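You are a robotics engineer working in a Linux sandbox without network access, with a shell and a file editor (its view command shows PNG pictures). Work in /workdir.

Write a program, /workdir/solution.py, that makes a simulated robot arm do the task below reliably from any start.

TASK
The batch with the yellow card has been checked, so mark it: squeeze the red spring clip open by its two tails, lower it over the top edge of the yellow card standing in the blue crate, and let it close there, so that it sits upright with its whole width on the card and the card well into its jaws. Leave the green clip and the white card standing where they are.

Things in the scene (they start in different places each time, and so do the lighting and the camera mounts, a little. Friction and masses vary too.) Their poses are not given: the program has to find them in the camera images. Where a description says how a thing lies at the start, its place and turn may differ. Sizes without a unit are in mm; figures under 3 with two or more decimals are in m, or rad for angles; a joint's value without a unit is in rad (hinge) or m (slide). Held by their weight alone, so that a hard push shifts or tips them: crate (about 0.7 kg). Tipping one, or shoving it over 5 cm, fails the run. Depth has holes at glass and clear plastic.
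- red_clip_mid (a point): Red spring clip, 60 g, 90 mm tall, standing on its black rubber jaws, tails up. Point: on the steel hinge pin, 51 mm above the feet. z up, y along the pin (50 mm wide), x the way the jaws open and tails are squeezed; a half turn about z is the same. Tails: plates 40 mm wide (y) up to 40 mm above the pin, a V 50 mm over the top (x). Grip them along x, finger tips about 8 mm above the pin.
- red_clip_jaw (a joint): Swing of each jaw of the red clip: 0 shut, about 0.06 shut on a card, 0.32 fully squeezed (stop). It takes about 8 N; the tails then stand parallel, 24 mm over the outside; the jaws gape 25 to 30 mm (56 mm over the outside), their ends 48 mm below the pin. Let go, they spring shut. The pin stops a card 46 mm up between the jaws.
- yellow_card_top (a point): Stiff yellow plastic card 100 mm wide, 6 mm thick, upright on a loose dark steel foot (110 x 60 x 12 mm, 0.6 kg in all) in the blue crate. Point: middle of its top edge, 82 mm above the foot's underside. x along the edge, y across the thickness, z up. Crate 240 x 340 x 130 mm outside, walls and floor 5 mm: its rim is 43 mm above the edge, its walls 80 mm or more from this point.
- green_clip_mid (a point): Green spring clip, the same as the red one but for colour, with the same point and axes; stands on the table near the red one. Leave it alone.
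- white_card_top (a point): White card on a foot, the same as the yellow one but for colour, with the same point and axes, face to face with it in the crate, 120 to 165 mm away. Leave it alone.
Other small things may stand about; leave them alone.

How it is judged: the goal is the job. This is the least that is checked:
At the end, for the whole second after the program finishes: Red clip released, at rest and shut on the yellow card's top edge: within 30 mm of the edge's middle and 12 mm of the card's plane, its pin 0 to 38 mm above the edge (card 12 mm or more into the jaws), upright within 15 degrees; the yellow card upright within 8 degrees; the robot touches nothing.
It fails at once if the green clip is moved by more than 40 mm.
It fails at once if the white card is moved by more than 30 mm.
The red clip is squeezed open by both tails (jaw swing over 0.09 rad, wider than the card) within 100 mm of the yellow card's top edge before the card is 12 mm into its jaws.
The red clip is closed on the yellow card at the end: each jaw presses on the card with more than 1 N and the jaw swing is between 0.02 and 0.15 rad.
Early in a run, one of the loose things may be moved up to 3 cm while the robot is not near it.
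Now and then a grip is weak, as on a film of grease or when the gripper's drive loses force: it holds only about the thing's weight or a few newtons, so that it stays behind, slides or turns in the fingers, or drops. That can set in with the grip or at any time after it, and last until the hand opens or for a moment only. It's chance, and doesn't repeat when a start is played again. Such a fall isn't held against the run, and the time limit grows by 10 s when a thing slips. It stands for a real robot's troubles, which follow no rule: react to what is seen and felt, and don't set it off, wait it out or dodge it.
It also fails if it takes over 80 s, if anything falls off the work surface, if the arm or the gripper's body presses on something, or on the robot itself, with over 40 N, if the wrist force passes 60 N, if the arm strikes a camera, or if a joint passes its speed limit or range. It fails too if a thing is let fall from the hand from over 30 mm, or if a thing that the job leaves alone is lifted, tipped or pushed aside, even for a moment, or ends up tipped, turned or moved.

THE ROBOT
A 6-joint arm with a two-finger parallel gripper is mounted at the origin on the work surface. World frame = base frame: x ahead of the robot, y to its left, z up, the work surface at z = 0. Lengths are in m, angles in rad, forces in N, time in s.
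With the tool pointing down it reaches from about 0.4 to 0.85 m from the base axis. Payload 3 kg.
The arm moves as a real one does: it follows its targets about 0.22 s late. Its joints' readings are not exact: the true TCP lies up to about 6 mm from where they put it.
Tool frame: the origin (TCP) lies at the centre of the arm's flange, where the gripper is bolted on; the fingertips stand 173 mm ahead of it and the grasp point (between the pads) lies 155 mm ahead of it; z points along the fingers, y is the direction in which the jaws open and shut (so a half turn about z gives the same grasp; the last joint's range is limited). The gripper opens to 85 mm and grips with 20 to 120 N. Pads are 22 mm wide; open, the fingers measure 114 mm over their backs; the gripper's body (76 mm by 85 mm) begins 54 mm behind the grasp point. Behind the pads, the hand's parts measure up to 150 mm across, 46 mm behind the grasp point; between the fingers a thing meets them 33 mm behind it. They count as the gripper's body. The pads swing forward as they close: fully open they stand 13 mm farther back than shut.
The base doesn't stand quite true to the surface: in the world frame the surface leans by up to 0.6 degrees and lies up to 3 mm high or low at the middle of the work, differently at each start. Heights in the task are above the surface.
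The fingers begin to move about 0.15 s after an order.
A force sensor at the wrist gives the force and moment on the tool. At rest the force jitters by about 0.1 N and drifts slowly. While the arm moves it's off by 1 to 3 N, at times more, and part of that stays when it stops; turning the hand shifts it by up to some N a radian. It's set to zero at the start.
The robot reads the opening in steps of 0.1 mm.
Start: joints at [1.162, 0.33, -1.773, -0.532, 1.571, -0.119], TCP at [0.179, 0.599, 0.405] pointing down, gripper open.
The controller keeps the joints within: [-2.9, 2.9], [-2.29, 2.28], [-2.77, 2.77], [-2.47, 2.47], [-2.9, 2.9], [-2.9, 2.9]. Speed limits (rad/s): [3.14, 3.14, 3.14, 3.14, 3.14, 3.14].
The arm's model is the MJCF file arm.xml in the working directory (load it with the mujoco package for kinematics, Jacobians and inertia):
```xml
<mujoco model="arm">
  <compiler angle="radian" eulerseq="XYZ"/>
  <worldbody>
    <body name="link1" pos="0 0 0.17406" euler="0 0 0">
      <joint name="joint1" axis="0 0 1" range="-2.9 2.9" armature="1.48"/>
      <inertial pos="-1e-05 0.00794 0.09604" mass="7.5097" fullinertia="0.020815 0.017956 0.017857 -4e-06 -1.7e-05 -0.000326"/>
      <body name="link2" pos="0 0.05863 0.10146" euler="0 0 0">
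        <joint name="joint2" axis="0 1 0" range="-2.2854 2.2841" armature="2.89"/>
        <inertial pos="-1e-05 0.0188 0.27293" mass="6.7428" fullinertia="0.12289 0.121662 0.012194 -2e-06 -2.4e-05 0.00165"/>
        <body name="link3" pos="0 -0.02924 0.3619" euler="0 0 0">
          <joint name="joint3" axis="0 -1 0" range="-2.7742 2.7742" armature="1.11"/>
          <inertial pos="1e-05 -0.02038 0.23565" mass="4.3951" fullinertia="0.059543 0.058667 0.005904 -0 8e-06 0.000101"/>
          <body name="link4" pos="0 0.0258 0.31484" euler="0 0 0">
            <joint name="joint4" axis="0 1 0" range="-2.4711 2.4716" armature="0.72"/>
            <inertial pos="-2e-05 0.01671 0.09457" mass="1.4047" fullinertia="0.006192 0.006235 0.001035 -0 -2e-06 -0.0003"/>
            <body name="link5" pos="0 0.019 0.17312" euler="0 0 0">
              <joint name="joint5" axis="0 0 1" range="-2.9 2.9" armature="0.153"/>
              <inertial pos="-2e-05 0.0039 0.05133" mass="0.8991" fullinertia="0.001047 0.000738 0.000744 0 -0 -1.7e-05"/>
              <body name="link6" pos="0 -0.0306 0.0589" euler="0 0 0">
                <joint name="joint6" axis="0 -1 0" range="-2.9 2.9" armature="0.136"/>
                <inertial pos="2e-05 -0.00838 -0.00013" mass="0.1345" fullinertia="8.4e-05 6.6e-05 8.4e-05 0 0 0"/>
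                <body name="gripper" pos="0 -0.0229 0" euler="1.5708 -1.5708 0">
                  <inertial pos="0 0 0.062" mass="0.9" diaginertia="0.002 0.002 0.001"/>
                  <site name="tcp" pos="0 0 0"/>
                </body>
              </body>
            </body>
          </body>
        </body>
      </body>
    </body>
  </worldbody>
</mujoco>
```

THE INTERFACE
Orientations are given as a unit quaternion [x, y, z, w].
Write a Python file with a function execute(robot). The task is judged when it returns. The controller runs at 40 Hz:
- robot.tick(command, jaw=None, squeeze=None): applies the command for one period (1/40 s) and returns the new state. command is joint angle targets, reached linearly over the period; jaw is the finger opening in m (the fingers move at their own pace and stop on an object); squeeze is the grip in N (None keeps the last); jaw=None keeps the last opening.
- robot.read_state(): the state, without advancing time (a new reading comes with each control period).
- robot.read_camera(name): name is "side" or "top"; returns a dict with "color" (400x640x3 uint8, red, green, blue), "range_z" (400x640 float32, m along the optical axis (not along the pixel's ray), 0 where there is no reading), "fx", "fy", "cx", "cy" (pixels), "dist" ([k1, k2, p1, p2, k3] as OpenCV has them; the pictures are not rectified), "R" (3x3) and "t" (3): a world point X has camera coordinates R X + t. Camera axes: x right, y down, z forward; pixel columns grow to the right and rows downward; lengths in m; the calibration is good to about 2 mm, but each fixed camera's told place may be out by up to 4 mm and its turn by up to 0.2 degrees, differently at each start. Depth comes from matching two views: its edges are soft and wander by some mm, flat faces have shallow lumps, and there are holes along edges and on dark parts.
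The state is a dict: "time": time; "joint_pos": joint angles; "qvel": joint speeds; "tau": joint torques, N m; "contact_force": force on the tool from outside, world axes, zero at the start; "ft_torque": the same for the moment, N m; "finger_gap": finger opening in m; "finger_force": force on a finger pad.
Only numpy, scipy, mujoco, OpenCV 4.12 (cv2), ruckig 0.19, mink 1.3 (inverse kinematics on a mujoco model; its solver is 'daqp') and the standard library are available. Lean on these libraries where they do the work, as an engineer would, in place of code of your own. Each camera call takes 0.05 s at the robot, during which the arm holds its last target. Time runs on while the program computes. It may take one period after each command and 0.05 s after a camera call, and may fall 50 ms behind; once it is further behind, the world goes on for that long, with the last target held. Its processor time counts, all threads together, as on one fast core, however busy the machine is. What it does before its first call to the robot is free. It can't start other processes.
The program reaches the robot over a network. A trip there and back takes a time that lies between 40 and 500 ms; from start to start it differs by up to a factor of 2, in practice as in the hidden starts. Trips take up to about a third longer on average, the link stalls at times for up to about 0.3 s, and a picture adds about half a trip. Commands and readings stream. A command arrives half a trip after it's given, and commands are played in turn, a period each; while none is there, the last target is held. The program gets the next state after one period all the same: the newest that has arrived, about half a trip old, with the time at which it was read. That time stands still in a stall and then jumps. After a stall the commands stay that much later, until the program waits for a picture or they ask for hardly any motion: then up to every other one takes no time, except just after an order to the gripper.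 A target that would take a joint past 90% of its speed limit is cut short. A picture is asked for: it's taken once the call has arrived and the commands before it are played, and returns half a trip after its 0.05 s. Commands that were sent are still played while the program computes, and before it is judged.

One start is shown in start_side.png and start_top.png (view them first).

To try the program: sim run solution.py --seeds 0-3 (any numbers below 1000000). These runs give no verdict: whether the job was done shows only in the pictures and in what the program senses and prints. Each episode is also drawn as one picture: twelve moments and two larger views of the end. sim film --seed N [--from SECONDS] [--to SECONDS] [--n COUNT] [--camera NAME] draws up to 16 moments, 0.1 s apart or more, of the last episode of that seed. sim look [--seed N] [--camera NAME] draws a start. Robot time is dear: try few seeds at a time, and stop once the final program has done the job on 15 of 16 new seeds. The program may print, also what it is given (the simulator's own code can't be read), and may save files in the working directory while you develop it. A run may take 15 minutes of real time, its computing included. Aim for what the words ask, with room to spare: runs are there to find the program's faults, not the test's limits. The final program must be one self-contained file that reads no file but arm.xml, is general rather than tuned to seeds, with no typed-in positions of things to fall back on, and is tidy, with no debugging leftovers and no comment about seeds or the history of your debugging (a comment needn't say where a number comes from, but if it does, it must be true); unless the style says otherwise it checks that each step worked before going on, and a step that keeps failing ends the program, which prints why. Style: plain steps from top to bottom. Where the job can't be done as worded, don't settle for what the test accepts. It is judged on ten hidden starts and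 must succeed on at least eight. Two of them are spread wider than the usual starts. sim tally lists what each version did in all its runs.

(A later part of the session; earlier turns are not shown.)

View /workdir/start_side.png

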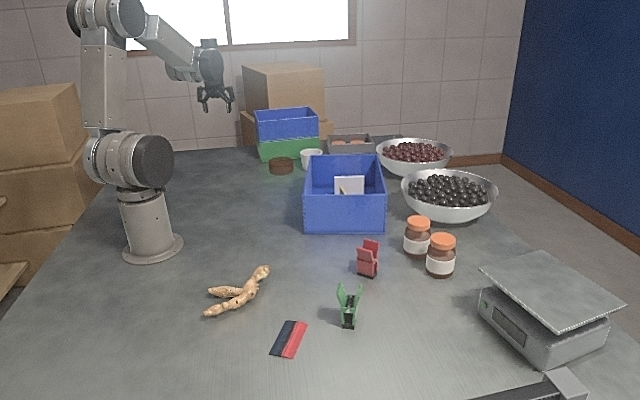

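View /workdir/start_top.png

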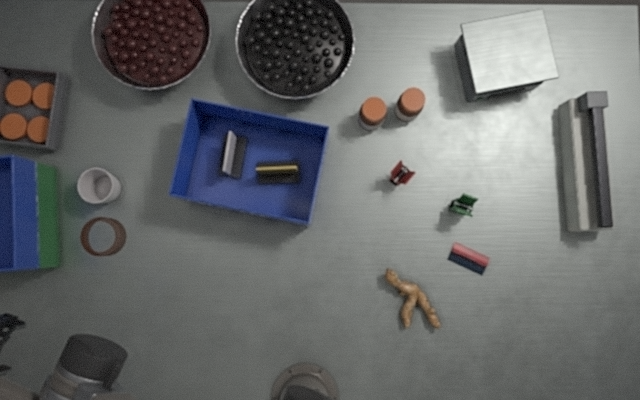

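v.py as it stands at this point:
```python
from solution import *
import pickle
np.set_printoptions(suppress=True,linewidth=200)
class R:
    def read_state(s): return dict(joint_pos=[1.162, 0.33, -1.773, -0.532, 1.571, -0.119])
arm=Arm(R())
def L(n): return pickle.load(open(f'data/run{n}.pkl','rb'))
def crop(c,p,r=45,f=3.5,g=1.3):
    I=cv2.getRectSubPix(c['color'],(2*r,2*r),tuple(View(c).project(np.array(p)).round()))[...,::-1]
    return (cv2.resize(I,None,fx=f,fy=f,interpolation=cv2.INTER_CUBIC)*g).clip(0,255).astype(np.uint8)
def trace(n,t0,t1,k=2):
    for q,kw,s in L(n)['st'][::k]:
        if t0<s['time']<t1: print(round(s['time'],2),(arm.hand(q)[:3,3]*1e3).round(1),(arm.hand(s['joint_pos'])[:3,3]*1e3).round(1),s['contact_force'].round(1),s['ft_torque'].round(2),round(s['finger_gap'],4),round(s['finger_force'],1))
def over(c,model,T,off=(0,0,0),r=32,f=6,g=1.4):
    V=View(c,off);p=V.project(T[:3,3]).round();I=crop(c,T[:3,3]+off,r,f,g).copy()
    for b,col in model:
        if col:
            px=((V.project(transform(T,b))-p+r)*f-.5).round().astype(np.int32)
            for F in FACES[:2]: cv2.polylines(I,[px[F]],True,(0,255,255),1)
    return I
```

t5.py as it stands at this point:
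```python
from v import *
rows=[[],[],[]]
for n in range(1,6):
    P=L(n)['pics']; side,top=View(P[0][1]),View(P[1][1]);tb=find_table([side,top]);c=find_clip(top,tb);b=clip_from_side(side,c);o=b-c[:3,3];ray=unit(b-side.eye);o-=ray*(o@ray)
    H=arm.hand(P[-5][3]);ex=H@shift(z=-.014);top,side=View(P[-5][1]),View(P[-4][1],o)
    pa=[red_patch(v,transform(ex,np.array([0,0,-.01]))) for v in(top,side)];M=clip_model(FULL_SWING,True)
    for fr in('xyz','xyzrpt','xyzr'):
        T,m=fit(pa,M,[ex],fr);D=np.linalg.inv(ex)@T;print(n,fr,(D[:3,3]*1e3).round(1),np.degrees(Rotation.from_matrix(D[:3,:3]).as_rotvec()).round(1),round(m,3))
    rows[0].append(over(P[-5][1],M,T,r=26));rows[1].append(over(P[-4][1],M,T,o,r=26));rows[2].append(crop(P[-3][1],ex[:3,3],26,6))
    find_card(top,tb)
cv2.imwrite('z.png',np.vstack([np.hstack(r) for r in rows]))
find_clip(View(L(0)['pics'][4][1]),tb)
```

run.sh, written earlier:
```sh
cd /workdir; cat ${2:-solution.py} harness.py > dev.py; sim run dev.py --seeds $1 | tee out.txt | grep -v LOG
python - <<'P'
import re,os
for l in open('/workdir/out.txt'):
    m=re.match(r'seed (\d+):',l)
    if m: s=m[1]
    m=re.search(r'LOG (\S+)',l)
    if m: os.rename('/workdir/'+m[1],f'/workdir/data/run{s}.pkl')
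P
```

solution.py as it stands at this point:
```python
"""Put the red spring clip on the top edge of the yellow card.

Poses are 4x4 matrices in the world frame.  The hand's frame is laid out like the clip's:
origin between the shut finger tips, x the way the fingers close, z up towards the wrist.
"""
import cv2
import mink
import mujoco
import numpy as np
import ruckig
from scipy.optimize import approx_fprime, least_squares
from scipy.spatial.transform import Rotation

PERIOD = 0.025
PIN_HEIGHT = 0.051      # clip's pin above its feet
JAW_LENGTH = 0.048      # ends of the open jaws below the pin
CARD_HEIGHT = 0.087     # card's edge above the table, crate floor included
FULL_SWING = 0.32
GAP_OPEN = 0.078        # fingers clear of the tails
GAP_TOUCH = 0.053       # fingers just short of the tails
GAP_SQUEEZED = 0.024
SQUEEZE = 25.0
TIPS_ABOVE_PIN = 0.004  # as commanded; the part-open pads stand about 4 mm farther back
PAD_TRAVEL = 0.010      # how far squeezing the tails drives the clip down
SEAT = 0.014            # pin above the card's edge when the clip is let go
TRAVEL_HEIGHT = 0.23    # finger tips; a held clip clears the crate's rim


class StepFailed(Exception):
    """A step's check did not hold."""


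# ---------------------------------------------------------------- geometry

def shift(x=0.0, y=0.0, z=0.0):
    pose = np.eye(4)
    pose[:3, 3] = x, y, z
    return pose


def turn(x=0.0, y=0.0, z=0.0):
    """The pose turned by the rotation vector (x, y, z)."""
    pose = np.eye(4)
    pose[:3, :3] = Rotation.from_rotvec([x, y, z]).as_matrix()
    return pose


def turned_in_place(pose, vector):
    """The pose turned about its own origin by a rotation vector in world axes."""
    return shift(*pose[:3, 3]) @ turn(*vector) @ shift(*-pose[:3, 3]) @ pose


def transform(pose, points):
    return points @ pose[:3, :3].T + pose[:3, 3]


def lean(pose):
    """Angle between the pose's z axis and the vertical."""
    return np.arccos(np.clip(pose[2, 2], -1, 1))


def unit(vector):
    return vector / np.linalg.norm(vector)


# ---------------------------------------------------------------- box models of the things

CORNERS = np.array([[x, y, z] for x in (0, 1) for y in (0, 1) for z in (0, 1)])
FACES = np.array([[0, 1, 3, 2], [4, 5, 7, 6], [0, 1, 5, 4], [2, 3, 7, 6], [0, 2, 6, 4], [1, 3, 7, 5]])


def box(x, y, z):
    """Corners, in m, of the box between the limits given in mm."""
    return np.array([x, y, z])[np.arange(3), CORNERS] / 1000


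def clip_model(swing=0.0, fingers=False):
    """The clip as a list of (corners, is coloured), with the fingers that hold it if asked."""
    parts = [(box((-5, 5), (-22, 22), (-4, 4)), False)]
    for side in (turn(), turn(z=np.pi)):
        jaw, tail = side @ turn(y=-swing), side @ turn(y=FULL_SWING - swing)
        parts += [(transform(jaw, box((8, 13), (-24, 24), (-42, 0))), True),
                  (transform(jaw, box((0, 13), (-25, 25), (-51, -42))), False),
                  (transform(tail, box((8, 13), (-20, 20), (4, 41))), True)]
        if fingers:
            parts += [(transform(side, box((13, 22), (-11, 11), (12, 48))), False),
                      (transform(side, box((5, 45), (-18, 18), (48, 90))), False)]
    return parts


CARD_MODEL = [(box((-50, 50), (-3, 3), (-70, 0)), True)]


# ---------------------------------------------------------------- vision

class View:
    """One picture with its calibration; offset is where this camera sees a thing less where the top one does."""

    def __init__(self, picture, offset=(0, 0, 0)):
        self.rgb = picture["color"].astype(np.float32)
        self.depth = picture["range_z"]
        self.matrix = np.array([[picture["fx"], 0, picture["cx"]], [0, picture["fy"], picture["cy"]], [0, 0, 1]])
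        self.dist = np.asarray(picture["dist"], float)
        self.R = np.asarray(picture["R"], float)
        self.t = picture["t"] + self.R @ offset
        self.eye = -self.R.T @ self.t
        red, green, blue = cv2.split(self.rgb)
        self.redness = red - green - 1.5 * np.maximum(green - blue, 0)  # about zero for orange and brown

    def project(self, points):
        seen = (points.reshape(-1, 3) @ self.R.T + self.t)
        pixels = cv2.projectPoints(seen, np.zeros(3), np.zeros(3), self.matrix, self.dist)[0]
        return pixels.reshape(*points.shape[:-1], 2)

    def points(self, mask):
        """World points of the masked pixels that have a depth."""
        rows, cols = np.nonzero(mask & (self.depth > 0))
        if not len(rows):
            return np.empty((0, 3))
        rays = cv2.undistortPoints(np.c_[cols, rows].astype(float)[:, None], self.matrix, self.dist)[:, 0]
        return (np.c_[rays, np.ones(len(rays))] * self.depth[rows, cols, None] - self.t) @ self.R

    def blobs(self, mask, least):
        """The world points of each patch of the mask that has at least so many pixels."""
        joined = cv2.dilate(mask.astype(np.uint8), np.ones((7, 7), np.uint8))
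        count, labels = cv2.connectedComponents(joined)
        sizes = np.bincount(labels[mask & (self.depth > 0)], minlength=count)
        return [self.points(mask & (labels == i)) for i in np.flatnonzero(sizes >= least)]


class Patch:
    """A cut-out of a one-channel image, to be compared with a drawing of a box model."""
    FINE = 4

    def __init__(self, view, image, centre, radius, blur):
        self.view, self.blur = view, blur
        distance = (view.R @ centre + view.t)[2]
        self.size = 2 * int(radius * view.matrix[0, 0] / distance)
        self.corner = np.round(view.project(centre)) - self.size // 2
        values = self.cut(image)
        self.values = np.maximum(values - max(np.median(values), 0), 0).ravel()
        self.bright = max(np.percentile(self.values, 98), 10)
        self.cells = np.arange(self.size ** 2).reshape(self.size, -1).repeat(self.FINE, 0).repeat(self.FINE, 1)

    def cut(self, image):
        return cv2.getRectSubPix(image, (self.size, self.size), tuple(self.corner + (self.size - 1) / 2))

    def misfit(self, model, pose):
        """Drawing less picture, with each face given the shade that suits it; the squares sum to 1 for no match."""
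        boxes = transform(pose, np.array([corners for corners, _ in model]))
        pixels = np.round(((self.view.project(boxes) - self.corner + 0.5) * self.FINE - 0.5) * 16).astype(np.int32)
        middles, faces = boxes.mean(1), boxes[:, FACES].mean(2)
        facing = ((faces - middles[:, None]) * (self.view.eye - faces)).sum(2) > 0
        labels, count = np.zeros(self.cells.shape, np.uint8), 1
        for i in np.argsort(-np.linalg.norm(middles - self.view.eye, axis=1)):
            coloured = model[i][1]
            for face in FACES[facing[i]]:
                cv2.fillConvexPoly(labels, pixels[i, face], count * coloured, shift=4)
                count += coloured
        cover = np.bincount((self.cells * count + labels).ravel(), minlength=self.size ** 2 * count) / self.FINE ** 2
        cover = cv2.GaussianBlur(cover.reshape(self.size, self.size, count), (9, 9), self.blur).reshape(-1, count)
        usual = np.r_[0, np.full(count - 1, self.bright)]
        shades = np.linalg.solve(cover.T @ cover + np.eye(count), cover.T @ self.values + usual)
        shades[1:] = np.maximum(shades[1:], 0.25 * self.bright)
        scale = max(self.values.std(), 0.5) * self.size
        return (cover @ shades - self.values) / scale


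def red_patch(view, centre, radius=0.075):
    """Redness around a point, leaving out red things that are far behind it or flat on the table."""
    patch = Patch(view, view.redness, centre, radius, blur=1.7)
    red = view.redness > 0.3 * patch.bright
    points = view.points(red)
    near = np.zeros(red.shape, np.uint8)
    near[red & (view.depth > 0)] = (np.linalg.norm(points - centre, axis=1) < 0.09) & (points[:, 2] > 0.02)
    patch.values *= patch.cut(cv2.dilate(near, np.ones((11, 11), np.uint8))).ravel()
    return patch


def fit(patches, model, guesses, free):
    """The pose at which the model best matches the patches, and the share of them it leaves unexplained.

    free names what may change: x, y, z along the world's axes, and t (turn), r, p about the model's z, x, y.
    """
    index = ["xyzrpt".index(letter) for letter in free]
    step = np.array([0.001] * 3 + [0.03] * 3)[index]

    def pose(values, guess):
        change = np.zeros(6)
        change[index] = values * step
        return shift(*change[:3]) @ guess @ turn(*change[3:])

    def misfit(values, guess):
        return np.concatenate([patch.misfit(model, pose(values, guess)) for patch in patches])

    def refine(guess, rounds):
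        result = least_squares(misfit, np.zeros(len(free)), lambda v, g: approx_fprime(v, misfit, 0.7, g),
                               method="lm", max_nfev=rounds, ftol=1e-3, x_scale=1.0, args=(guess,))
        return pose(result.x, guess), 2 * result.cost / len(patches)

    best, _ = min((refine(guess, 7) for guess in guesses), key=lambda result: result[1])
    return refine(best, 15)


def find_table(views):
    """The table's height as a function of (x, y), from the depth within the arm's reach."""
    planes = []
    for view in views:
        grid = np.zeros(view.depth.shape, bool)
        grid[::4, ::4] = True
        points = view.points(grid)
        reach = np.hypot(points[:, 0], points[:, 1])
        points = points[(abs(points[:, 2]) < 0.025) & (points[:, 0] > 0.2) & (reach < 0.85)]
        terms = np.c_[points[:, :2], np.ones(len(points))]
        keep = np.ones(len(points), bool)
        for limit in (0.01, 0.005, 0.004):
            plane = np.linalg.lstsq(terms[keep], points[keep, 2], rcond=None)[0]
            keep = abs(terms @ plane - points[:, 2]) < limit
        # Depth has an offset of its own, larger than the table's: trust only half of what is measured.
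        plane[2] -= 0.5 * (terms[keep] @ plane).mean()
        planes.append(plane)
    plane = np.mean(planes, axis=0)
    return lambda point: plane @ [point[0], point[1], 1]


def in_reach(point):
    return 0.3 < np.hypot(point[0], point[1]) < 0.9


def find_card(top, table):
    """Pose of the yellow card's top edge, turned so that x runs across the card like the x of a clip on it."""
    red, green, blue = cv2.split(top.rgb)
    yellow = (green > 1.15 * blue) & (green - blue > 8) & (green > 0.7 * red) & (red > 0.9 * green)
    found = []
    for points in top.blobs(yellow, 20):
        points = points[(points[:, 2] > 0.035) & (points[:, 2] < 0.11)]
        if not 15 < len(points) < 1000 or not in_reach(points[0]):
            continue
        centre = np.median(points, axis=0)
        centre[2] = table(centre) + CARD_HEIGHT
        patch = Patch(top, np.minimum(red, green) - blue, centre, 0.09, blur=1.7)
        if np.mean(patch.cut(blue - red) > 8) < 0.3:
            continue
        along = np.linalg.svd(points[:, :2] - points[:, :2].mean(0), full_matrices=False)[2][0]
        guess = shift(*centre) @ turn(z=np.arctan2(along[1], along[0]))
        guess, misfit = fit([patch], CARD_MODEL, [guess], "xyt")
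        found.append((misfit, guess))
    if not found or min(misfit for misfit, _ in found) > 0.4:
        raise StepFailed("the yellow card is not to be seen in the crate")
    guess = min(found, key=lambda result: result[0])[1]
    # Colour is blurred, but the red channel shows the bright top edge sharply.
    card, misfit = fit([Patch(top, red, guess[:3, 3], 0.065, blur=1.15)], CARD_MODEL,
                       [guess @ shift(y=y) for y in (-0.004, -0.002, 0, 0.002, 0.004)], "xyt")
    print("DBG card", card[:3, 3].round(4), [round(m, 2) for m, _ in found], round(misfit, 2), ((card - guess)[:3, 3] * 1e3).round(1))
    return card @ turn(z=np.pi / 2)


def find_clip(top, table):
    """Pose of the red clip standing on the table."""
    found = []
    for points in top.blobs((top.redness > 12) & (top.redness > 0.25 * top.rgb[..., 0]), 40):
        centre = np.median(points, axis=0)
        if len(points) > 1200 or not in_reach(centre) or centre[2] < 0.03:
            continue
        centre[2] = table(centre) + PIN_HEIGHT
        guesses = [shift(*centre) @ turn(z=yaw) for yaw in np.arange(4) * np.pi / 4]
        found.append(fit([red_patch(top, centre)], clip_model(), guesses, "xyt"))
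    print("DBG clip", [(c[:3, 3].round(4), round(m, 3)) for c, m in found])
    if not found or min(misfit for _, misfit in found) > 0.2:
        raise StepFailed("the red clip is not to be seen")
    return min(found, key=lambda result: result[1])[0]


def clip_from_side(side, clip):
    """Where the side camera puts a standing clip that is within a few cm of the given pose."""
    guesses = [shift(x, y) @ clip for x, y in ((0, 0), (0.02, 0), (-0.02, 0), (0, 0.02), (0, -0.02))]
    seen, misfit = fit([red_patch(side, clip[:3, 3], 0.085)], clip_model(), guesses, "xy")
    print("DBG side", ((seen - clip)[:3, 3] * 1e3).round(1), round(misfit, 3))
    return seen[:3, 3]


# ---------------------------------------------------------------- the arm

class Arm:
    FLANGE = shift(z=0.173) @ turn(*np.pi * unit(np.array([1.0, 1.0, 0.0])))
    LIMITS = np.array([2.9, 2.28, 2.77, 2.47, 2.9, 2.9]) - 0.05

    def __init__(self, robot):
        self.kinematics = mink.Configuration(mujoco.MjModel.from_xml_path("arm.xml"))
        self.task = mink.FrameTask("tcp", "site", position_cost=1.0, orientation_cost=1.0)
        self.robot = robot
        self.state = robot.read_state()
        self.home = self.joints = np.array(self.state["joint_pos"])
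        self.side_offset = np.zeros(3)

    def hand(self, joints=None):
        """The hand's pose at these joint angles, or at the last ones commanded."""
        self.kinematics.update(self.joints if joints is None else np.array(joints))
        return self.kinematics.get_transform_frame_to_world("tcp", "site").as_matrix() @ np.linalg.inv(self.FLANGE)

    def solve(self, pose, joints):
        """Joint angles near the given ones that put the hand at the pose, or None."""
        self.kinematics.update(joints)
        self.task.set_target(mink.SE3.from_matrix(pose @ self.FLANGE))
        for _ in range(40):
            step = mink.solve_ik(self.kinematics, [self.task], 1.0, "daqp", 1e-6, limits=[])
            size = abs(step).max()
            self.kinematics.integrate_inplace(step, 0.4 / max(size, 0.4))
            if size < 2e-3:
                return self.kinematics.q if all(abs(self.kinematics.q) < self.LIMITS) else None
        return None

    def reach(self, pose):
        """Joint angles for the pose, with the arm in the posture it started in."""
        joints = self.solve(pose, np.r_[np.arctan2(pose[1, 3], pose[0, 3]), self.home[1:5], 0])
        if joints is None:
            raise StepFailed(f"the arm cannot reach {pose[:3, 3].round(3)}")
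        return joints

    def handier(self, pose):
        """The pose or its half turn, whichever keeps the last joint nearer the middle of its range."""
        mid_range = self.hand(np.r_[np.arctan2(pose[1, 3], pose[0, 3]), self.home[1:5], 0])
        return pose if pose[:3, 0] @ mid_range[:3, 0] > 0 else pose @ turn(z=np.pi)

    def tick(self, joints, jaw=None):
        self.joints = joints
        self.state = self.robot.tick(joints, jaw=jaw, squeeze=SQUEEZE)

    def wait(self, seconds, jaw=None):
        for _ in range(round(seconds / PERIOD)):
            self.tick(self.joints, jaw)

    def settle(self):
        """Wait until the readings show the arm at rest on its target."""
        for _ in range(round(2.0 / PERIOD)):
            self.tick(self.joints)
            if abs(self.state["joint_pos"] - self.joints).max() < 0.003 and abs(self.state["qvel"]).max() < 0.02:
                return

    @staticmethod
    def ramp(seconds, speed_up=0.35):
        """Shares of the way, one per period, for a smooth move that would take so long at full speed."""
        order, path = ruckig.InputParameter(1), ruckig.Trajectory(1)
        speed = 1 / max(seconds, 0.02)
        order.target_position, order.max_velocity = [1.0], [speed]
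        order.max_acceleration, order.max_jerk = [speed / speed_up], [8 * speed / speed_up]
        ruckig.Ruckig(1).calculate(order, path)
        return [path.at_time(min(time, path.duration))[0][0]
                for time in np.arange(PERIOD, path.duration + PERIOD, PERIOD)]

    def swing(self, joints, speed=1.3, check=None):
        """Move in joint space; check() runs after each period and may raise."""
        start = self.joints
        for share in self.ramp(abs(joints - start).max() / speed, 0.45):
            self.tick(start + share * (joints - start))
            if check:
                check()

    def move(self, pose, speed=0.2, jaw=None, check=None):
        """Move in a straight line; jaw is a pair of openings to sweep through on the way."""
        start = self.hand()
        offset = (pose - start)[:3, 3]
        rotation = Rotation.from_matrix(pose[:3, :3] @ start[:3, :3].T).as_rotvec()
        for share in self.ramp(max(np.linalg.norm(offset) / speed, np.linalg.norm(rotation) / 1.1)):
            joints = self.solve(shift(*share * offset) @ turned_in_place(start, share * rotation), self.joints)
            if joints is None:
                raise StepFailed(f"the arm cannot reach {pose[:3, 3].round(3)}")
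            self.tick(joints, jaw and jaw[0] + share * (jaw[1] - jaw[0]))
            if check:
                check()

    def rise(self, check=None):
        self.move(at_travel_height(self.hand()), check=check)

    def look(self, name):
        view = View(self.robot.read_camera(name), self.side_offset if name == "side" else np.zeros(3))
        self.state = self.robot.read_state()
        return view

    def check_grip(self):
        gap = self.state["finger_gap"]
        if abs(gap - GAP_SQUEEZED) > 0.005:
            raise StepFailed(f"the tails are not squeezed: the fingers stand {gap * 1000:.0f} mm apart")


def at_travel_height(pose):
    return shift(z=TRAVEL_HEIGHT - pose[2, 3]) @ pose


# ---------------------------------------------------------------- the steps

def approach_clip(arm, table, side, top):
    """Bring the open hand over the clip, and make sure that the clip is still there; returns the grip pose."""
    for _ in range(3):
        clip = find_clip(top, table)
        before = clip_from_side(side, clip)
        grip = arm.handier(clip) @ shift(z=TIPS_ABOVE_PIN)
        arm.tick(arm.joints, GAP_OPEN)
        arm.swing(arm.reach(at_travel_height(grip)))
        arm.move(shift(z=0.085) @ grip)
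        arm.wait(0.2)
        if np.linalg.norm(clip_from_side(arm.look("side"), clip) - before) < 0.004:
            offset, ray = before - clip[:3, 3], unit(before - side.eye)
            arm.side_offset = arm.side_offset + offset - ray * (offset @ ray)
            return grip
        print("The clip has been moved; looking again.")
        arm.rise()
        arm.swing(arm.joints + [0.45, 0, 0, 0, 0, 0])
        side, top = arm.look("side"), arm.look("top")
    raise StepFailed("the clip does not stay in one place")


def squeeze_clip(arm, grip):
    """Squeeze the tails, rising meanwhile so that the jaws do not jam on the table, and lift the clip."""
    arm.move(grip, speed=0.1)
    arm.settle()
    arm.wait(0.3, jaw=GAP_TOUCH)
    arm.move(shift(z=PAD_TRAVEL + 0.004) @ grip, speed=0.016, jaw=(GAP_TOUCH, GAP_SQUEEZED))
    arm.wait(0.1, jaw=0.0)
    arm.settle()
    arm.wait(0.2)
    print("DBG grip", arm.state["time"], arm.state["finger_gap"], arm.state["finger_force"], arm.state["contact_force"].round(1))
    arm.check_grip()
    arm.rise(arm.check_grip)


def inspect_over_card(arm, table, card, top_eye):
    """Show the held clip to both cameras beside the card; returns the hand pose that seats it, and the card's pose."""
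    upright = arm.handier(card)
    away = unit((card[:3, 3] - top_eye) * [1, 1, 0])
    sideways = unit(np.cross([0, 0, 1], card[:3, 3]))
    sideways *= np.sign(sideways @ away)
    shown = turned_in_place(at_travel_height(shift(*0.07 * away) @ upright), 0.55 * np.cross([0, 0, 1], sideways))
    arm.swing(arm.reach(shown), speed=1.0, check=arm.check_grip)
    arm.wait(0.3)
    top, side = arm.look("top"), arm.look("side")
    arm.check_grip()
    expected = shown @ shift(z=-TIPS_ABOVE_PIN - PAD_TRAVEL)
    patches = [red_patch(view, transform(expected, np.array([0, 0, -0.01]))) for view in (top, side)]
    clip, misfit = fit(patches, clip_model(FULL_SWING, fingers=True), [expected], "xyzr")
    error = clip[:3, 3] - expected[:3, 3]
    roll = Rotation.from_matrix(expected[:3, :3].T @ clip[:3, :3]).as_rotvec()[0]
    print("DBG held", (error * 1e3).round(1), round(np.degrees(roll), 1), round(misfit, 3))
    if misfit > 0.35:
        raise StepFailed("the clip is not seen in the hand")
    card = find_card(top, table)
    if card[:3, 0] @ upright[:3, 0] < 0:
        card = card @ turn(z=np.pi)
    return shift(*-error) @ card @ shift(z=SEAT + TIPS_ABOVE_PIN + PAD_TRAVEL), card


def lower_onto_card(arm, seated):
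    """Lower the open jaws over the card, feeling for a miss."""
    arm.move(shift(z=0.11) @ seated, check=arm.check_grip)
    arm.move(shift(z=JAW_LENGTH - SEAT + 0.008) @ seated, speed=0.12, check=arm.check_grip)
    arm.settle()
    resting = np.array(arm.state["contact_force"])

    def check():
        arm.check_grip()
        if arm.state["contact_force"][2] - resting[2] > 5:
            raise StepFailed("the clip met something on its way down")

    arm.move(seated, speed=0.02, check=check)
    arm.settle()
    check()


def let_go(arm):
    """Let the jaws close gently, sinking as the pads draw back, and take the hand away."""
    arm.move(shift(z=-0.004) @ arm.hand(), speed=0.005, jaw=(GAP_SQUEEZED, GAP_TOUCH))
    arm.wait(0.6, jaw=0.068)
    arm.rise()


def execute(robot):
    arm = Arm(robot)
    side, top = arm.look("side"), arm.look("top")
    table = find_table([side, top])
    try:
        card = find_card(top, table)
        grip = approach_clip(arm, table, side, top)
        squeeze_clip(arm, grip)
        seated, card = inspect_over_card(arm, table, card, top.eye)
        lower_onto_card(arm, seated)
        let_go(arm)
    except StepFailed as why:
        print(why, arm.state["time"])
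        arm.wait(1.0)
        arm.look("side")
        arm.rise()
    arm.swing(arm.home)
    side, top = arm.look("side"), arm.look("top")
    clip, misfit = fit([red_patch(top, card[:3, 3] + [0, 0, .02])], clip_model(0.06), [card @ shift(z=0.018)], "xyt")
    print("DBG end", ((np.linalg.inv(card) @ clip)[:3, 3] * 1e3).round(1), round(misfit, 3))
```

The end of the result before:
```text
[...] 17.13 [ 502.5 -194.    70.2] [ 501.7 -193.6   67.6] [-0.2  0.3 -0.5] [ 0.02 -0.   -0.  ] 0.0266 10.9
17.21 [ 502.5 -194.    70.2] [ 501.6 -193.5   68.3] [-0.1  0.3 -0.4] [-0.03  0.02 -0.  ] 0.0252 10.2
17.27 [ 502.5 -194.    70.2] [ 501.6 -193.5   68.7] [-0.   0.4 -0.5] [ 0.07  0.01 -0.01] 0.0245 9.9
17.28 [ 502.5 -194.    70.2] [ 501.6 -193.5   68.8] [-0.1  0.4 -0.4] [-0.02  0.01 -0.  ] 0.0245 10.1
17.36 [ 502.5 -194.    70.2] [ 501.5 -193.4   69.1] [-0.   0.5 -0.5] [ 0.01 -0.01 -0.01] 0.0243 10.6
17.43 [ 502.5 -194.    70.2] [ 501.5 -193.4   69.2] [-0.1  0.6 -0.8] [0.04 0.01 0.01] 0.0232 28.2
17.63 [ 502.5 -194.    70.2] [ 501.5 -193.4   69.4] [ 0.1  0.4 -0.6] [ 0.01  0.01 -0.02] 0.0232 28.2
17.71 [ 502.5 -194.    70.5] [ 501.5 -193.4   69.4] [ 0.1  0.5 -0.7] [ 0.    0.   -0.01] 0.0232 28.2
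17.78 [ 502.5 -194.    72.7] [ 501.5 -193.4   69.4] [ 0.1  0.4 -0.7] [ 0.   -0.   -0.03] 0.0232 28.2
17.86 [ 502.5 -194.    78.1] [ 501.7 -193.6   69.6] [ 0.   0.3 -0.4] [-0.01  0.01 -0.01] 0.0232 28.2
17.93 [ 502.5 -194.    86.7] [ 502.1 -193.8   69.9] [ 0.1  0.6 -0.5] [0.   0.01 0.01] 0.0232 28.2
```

```bash
cd /workdir; python - <<'E'
s=open('solution.py').read()
def between(a,b,new):
    global s
    i=s.index(a);j=s.index(b,i) if b else len(s); s=s[:i]+new+s[j:]
between("def clip_model(","# ---------------------------------------------------------------- vision",'''def placed(pose, model):
    return [(transform(pose, corners), shade) for corners, shade in model]


# A model is a list of (corners, shade): the least share of the picture's brightest that the box shows, 0 if dark.
def clip_model(swing):
    jaw = [(box((8, 13), (-24, 24), (-42, 0)), 0.25), (box((0, 13), (-25, 25), (-51, -42)), 0)]
    tail = [(box((8, 13), (-20, 20), (4, 41)), 0.25)]
    half = placed(turn(y=-swing), jaw) + placed(turn(y=FULL_SWING - swing), tail)
    return half + placed(turn(z=np.pi), half) + [(box((-5, 5), (-22, 22), (-4, 4)), 0)]


def finger_model(gap):
    """Pads and their links in the hand's frame; open, they stand farther back."""
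    finger = [(box((1, 12), (-11, 11), (0, 37)), 0), (box((-5, 30), (-18, 18), (37, 80)), 0)]
    half = placed(shift(x=gap / 2, z=0.013 * (gap / 0.085) ** 2), finger)
    return half + placed(turn(z=np.pi), half)


SHUT_CLIP = clip_model(0.0)
CARD_MODEL = [(box((-50, 50), (-3, 3), (-2, 0)), 1.0), (box((-50, 50), (-3, 3), (-70, -2)), 0.05)]


''')
between("class Patch:","def find_table",'''class Patch:
    """A cut-out of a one-channel image, kept only near the mask, to be compared with drawings of box models."""
    FINE = 4

    def __init__(self, view, image, mask, centre, blur, radius=0.085):
        self.view, self.blur = view, blur
        self.size = 2 * int(radius * view.matrix[0, 0] / (view.R @ centre + view.t)[2])
        self.corner = np.round(view.project(centre)) - self.size // 2
        values = self.cut(image)
        values = np.maximum(values - max(np.median(values), 0), 0)
        self.values = (values * self.cut(cv2.dilate(mask.astype(np.uint8), np.ones((9, 9), np.uint8)))).ravel()
        self.bright = max(np.percentile(self.values, 99), 10)
        self.cells = np.arange(self.size ** 2).reshape(self.size, -1).repeat(self.FINE, 0).repeat(self.FINE, 1)

    def cut(self, image):
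        return cv2.getRectSubPix(image, (self.size, self.size), tuple(self.corner + (self.size - 1) / 2))

    def misfit(self, model):
        """Drawing less picture, each face given the shade that suits it; the squares sum to about 1 for no match."""
        boxes = np.array([corners for corners, _ in model])
        pixels = np.round(((self.view.project(boxes) - self.corner + 0.5) * self.FINE - 0.5) * 16).astype(np.int32)
        middles, faces = boxes.mean(1), boxes[:, FACES].mean(2)
        facing = ((faces - middles[:, None]) * (self.view.eye - faces)).sum(2) > 0
        labels, least = np.zeros(self.cells.shape, np.uint8), [0]
        for i in np.argsort(-np.linalg.norm(middles - self.view.eye, axis=1)):
            shade = model[i][1]
            for face in FACES[facing[i]]:
                cv2.fillConvexPoly(labels, pixels[i, face], len(least) if shade else 0, shift=4)
                if shade:
                    least.append(shade * self.bright)
        count = len(least)
        cover = np.bincount((self.cells * count + labels).ravel(), minlength=self.size ** 2 * count) / self.FINE ** 2
        cover = cv2.GaussianBlur(cover.reshape(self.size, self.size, count), (9, 9), self.blur).reshape(-1, count)
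        shades = np.linalg.solve(cover.T @ cover + np.eye(count), cover.T @ self.values + self.bright)
        return (cover @ np.maximum(shades, least) - self.values) / (max(self.values.std(), 0.1) * self.size)


def red_patch(view, centre):
    """Redness around a point, leaving out red things that are far behind it or flat on the table."""
    near = (view.redness > 10) & (view.depth > 0)
    points = view.points(near)
    near[near] = (np.linalg.norm(points - centre, axis=1) < 0.09) & (points[:, 2] > 0.02)
    return Patch(view, view.redness, near, centre, blur=1.7)


def match(patches, draw, start, rounds, pull=0.0):
    """The values for which draw(values) looks most like the patches, and the share of them left unexplained.

    One unit of a value should move the drawing by about a millimetre; pull draws the values towards zero.
    """
    def misfit(values):
        model = draw(values)
        return np.concatenate([patch.misfit(model) for patch in patches] + [pull * values])

    result = least_squares(misfit, start, lambda values: approx_fprime(values, misfit, 0.7),
                           method="lm", max_nfev=rounds, ftol=1e-3, x_scale=1.0)
    return result.x, 2 * result.cost / len(patches)


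def fit(patches, model, guesses, free, in_front=()):
    """The pose near one of the guesses at which the model best matches the patches, and its misfit.

    free names what may change: x, y, z along the world's axes, and r, p, t about the model's x, y, z.
    """
    index = ["xyzrpt".index(letter) for letter in free]

    def refine(guess, rounds):
        def pose(values):
            change = np.zeros(6)
            change[index] = values
            return shift(*0.001 * change[:3]) @ guess @ turn(*0.03 * change[3:])

        values, misfit = match(patches, lambda v: placed(pose(v), model) + list(in_front), np.zeros(len(free)), rounds)
        return pose(values), misfit

    best, _ = min((refine(guess, 7) for guess in guesses), key=lambda result: result[1])
    return refine(best, 15)


''')
between("        patch = Patch(top, np.minimum","        if np.mean","        patch = Patch(top, np.minimum(red, green) - blue, yellow, centre, blur=1.7)\n")
s=s.replace("Patch(top, red, guess[:3, 3], 0.065, blur=1.15)","Patch(top, red, yellow, guess[:3, 3], blur=1.15)").replace("clip_model(), guesses","SHUT_CLIP, guesses")
between("def clip_from_side","# ---------------------------------------------------------------- the arm",'''def clip_from_side(side, clip, fingers=()):
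    """Where the side camera puts a clip that is within a few cm of the given pose."""
    guesses = [shift(x, y) @ clip for x, y in ((0, 0), (0.02, 0), (-0.02, 0), (0, 0.02), (0, -0.02))]
    seen, misfit = fit([red_patch(side, clip[:3, 3])], SHUT_CLIP, guesses, "xy", fingers)
    print("DBG side", ((seen - clip)[:3, 3] * 1e3).round(1), round(misfit, 3))
    return seen[:3, 3]


def measure_held_clip(views, hand):
    """The arm's position error as the cameras see it, the clip's pose in the hand, and the misfit."""
    patches = [red_patch(view, transform(hand, np.array([0, 0, -0.025]))) for view in views]
    clip, fingers = clip_model(FULL_SWING), finger_model(GAP_SQUEEZED)

    def in_hand(values):
        """Between the pads the clip can only slide and turn about the line that joins them."""
        return (shift(0, 0.001 * values[3], 0.001 * values[4] + 0.01) @ turn(x=0.025 * values[5])
                @ shift(z=-0.01 - TIPS_ABOVE_PIN - PAD_TRAVEL))

    def draw(values):
        return placed(shift(*0.001 * values[:3]) @ hand, fingers + placed(in_hand(values), clip))

    pull = np.array([0.008, 0.008, 0.008, 0.005, 0.005, 0.002])
    values, misfit = min((match(patches, draw, np.r_[np.zeros(5), roll], 20, pull) for roll in (0, -16, 16)),
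                         key=lambda result: result[1])
    print("DBG held", values.round(1), round(misfit, 3))
    return 0.001 * values[:3], in_hand(values), misfit


''')
s=s.replace("jaw is a pair of openings to sweep through on the way","jaw(share of the way) gives the opening meanwhile").replace("jaw and jaw[0] + share * (jaw[1] - jaw[0])","jaw(share) if jaw else None")
between("def approach_clip","def lower_onto_card",'''def straddle_clip(arm, table, clip):
    """Bring the open fingers down on both sides of the tails, checking up to the last that the clip is still there."""
    for _ in range(3):
        arm.tick(arm.joints, GAP_OPEN)
        arm.swing(arm.reach(at_travel_height(arm.handier(clip))) + [0.45, 0, 0, 0, 0, 0])
        side, top = arm.look("side"), arm.look("top")
        clip = find_clip(top, table)
        before = clip_from_side(side, clip)
        grip = arm.handier(clip) @ shift(z=TIPS_ABOVE_PIN)
        arm.swing(arm.reach(at_travel_height(grip)))
        for hand, speed in ((shift(z=0.04) @ grip, 0.2), (grip, 0.08)):
            arm.move(hand, speed)
            arm.wait(0.3)
            now = clip_from_side(arm.look("side"), clip, placed(hand, finger_model(GAP_OPEN)))
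            if np.linalg.norm(now - before) > 0.006:
                break
        else:
            offset, ray = before - clip[:3, 3], unit(before - side.eye)
            arm.side_offset = arm.side_offset + offset - ray * (offset @ ray)
            return
        print("The clip has been moved; looking again.")
        arm.rise()
    raise StepFailed("the clip does not stay in one place")


def squeeze_clip(arm):
    """Squeeze the tails, rising meanwhile so that the jaws do not jam on the table, and lift the clip."""
    arm.wait(0.2, jaw=GAP_TOUCH)
    arm.move(shift(z=PAD_TRAVEL + 0.004) @ arm.hand(), speed=0.014,
             jaw=lambda share: GAP_TOUCH + share ** 2 * (GAP_SQUEEZED - GAP_TOUCH))
    arm.wait(0.5, jaw=0.0)
    arm.settle()
    print("DBG grip", arm.state["time"], arm.state["finger_gap"], arm.state["finger_force"], arm.state["contact_force"].round(1))
    arm.check_grip()
    arm.rise(arm.check_grip)


def inspect_over_card(arm, table, card):
    """Tilt the held clip into view of both cameras beside the card; returns the hand pose that seats it, and the card."""
    upright = arm.handier(card)
    outward = unit(card[:3, 3] * [1, 1, 0])
    leftward = np.cross([0, 0, 1], outward)
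    shown = turned_in_place(at_travel_height(shift(*0.08 * leftward) @ upright), -0.5 * outward)
    arm.swing(arm.reach(shown), speed=1.0, check=arm.check_grip)
    arm.wait(0.3)
    top, side = arm.look("top"), arm.look("side")
    arm.check_grip()
    error, in_hand, misfit = measure_held_clip([top, side], shown)
    if misfit > 0.35:
        raise StepFailed("the clip is not seen in the hand")
    card = find_card(top, table)
    if card[:3, 0] @ upright[:3, 0] < 0:
        card = card @ turn(z=np.pi)
    return shift(*-error) @ card @ shift(z=SEAT) @ np.linalg.inv(in_hand), card


''')
s=s.replace("jaw=(GAP_SQUEEZED, GAP_TOUCH))","\n             jaw=lambda share: GAP_SQUEEZED + share * (GAP_TOUCH - GAP_SQUEEZED))").replace("0.005, \n","0.005,\n")
s=s.replace("""        grip = approach_clip(arm, table, side, top)
        squeeze_clip(arm, grip)
        seated, card = inspect_over_card(arm, table, card, top.eye)""","""        straddle_clip(arm, table, find_clip(top, table))
        squeeze_clip(arm)
        seated, card = inspect_over_card(arm, table, card)""")
between("    clip, misfit = fit([red_patch(top, card",None,'''    clip, misfit = fit([red_patch(v, card[:3, 3] + [0, 0, .02]) for v in (top, side)], clip_model(0.06), [card @ shift(z=0.018)], "xyzrpt")
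    rel = np.linalg.inv(card) @ clip
    print("DBG end", (rel[:3, 3] * 1e3).round(1), np.degrees(Rotation.from_matrix(rel[:3, :3]).as_rotvec()).round(1), round(misfit, 3))
''')
s=s.replace("TIPS_ABOVE_PIN = 0.004","TIPS_ABOVE_PIN = 0.002")
open('solution.py','w').write(s)
E
cat > t5.py <<'E'
from v import *
import time
for n in range(1,6):
    P=L(n)['pics']; side,top=View(P[0][1]),View(P[1][1]);tb=find_table([side,top]);c=find_clip(top,tb);b=clip_from_side(side,c);o=b-c[:3,3];ray=unit(b-side.eye);o-=ray*(o@ray)
    find_card(top,tb);H=arm.hand(P[-5][3]);top,side=View(P[-5][1]),View(P[-4][1],o)
    t=time.time();measure_held_clip([top,side],H);print(time.time()-t)
    find_card(top,tb)
E
OMP_NUM_THREADS=1 python t5.py
```

```text
DBG clip [(array([ 0.5307, -0.3112,  0.0492]), np.float64(0.021))]
DBG side [ 2.7 -3.1  0. ] 0.02
DBG card [0.5666 0.1792 0.0855] [np.float64(0.03)] 0.01 [6.1 2.  0. ]
DBG held [-4.9  5.2 -0.5  6.9  0.3  1.3] 0.058
0.5584523677825928
DBG card [0.5662 0.1791 0.0855] [np.float64(0.04)] 0.01 [5.6 1.5 0. ]
DBG clip [(array([ 0.4669, -0.1258,  0.0514]), np.float64(0.015))]
DBG side [2.4 3.9 0. ] 0.013
DBG card [0.5581 0.2372 0.0905] [np.float64(0.02)] 0.02 [2.2 0.3 0. ]
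DBG held [ 0.5  1.1 -3.1  1.  -0.1  0.3] 0.034
0.40128517150878906
DBG card [0.5571 0.2378 0.0904] [np.float64(0.04)] 0.07 [1.9 0.7 0. ]
DBG clip [(array([ 0.5032, -0.4634,  0.0502]), np.float64(0.014))]
DBG side [3.  2.5 0. ] 0.037
DBG card [0.4631 0.218  0.0852] [np.float64(0.02)] 0.01 [1.4 0.9 0. ]
DBG held [ 5.8  8.1 -0.7 -8.9 -6.8 -0.1] 0.051
0.46585988998413086
DBG card [0.4642 0.2186 0.0852] [np.float64(0.03)] 0.03 [1.6 0.9 0. ]
DBG clip [(array([ 0.4847, -0.1851,  0.0523]), np.float64(0.016))]
DBG side [1.  1.1 0. ] 0.009
DBG card [0.585  0.1353 0.0872] [np.float64(0.03)] 0.03 [ 1.5 -0.6  0. ]
DBG held [-5.1  1.4 -3.9  5.2  0.5  0.8] 0.036
0.43839430809020996
DBG card [0.5852 0.1352 0.0872] [np.float64(0.03)] 0.03 [ 2.  -0.7  0. ]
DBG clip [(array([ 0.4979, -0.4345,  0.0489]), np.float64(0.014))]
DBG side [-0.4  2.1  0. ] 0.02
DBG card [0.5087 0.108  0.0898] [np.float64(0.06)] 0.02 [4.  1.3 0. ]
DBG held [ -0.9   2.9  -1.3 -23.2  -2.4  -0.8] 0.045
0.7798590660095215
DBG card [0.5068 0.1066 0.0898] [np.float64(0.05)] 0.04 [ 0.4 -0.9  0. ]
```

```bash
cd /workdir; bash run.sh 5-10
```

```text
seed 5: ran (41.18 s, 2.26 s of it while the program computed)
  peaks (forces smoothed over 0.04 s; joint_speed as a share of its limit): {'wrist_N': 2.72, 'joint_speed': 0.41}
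  printed:
    DBG card [0.5087 0.108  0.0898] [np.float64(0.06)] 0.02 [4.  1.3 0. ]
    DBG clip [(array([ 0.4979, -0.4345,  0.0489]), np.float64(0.014))]
    DBG clip [(array([ 0.4975, -0.4337,  0.0489]), np.float64(0.019))]
    DBG side [-0.1  1.3  0. ] 0.024
    DBG side [-26.3  13.3   0. ] 0.025
    The clip has been moved; looking again.
    DBG clip [(array([ 0.4717, -0.422 ,  0.049 ]), np.float64(0.018))]
    DBG side [-0.4  1.7  0. ] 0.028
    DBG side [0.3 2.  0. ] 0.037
    DBG side [1.6 1.7 0. ] 0.068
    DBG grip 21.225 0.025764 10.26555577176623 [ 0.7 -0.2 -0.5]
    DBG held [ 4.4  6.7  2.  -4.1 -4.5 -2.7] 0.061
    DBG card [0.5072 0.1066 0.0897] [np.float64(0.13)] 0.18 [3.4 0.8 0. ]
    DBG end [-0.9 -3.2 21. ] [8.  1.2 1.2] 0.056
seed 6: ran (41.08 s, 2.32 s of it while the program computed)
  peaks (forces smoothed over 0.04 s; joint_speed as a share of its limit): {'wrist_N': 1.78, 'joint_speed': 0.41}
  printed:
    DBG card [0.587  0.1073 0.0865] [np.float64(0.03)] 0.03 [0.7 3.3 0. ]
    DBG clip [(array([ 0.535 , -0.219 ,  0.0507]), np.float64(0.01))]
    DBG clip [(array([ 0.5349, -0.219 ,  0.0507]), np.float64(0.01))]
    DBG side [ 0.3 12.9  0. ] 0.016
    DBG side [23.6 10.1  0. ] 0.043
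    The clip has been moved; looking again.
    DBG clip [(array([ 0.5583, -0.2215,  0.0506]), np.float64(0.012))]
    DBG side [ 0.7 12.6  0. ] 0.01
    DBG side [ 0.6 12.8  0. ] 0.026
    DBG side [ 2.  12.6  0. ] 0.031
    DBG grip 21.2083 0.025537999999999998 10.047825259971432 [ 0.1 -0.1 -0.8]
    DBG held [-1.6  1.   1.   2.8 -3.5 -6.2] 0.102
    DBG card [0.587  0.1073 0.0865] [np.float64(0.03)] 0.04 [0.5 3.8 0. ]
    DBG end [-1.2  1.9 14. ] [11.7  2.4 -2.7] 0.058
seed 7: ran (41.46 s, 2.22 s of it while the program computed)
  peaks (forces smoothed over 0.04 s; joint_speed as a share of its limit): {'wrist_N': 2.04, 'joint_speed': 0.41}
  printed:
    DBG card [0.485  0.3227 0.0918] [np.float64(0.05)] 0.03 [3.1 2.3 0. ]
    DBG clip [(array([ 0.5068, -0.2766,  0.0518]), np.float64(0.019))]
    DBG clip [(array([ 0.5063, -0.2771,  0.0518]), np.float64(0.022))]
    DBG side [-0.2  3.3  0. ] 0.011
    DBG side [-14.3  -4.4   0. ] 0.017
    The clip has been moved; looking again.
    DBG clip [(array([ 0.492 , -0.2845,  0.0517]), np.float64(0.019))]
    DBG side [-0.3  3.   0. ] 0.013
    DBG side [-0.2  3.2  0. ] 0.019
    DBG side [0.1 2.2 0. ] 0.032
    DBG grip 21.7667 0.025086 9.755739765241742 [-0.1 -0.4 -0.8]
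    DBG held [-7.2  0.3 -2.1  5.1 -1.1 -0.5] 0.039
    DBG card [0.4851 0.3226 0.0918] [np.float64(0.05)] 0.03 [2.7 2.1 0. ]
    DBG end [ 0.8 -0.3 20.7] [ 1.9 -1.8 -5.6] 0.03
seed 8: ran (32.82 s, 1.72 s of it while the program computed)
  peaks (forces smoothed over 0.04 s; joint_speed as a share of its limit): {'wrist_N': 2.34, 'joint_speed': 0.41}
  printed:
    DBG card [0.4395 0.139  0.0864] [np.float64(0.04)] 0.01 [-0.8  0.1  0. ]
    DBG clip [(array([ 0.407 , -0.2903,  0.0517]), np.float64(0.019))]
    DBG clip [(array([ 0.4229, -0.2872,  0.0516]), np.float64(0.023))]
    DBG side [0.1 0.9 0. ] 0.009
    DBG side [-0.1  0.   0. ] 0.029
    DBG side [-0.1  1.1  0. ] 0.135
    DBG grip 12.9 0.024520999999999998 8.018579632043839 [ 0.2  0.7 -0.8]
    DBG held [-6.9  5.8 -2.6  7.2 -5.3  2.3] 0.033
    DBG card [0.4397 0.1387 0.0864] [np.float64(0.03)] 0.02 [-0.6  0.4  0. ]
    DBG end [ 3.1  0.8 27.1] [-4.6  3.8  1.5] 0.064
seed 9: ran (31.07 s, 1.65 s of it while the program computed)
  peaks (forces smoothed over 0.04 s; joint_speed as a share of its limit): {'wrist_N': 1.67, 'joint_speed': 0.41}
  printed:
    DBG card [0.5189 0.207  0.0862] [np.float64(0.06)] 0.03 [2.8 2.  0. ]
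    DBG clip [(array([ 0.5294, -0.1622,  0.0514]), np.float64(0.011))]
    DBG clip [(array([ 0.5479, -0.1543,  0.0512]), np.float64(0.015))]
    DBG side [-5.7  5.   0. ] 0.059
    DBG side [-6.2  2.9  0. ] 0.04
    DBG side [-5.7  6.4  0. ] 0.063
    DBG grip 12.225 0.024520999999999998 10.830669701099396 [-0.  -0.5 -0.9]
    DBG held [ 4.7  7.1 -5.3 -7.  -0.8 -4.5] 0.042
    DBG card [0.5176 0.2059 0.0863] [np.float64(0.12)] 0.15 [3.3 2.6 0. ]
    DBG end [-1.5 -1.6 22.9] [10.3 -2.1 -2.7] 0.053
seed 10: ran (41.94 s, 2.13 s of it while the program computed)
  peaks (forces smoothed over 0.04 s; joint_speed as a share of its limit): {'wrist_N': 1.82, 'joint_speed': 0.41}
  printed:
    DBG card [0.5559 0.1701 0.0897] [np.float64(0.02)] 0.02 [-0.2  2.7  0. ]
    DBG clip [(array([ 0.4885, -0.2808,  0.0514]), np.float64(0.016))]
    DBG clip [(array([ 0.4883, -0.28  ,  0.0514]), np.float64(0.016))]
    DBG side [3.5 8.  0. ] 0.016
    DBG side [ 10.  -13.3   0. ] 0.017
    The clip has been moved; looking again.
    DBG clip [(array([ 0.495 , -0.3006,  0.0512]), np.float64(0.017))]
    DBG side [4.  7.6 0. ] 0.018
    DBG side [3.8 7.  0. ] 0.012
    DBG side [3.8 6.3 0. ] 0.016
    DBG grip 21.45 0.025086 10.377390210778685 [ 0.6  0.1 -0.9]
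    DBG held [-3.6  2.2  2.7  7.2 -7.3  7.8] 0.113
    DBG card [0.5558 0.1705 0.0897] [np.float64(0.03)] 0.03 [-0.2  2.7  0. ]
    DBG end [-2.1  1.7 19. ] [-5.8 -1.6  0.3] 0.027
seed 5 drawn, picture: /workdir/pics/film_22_5.png
seed 6 drawn, picture: /workdir/pics/film_22_6.png
seed 7 drawn, picture: /workdir/pics/film_22_7.png
seed 8 drawn, picture: /workdir/pics/film_22_8.png
seed 9 drawn, picture: /workdir/pics/film_22_9.png
seed 10 drawn, picture: /workdir/pics/film_22_10.png
6 run
```

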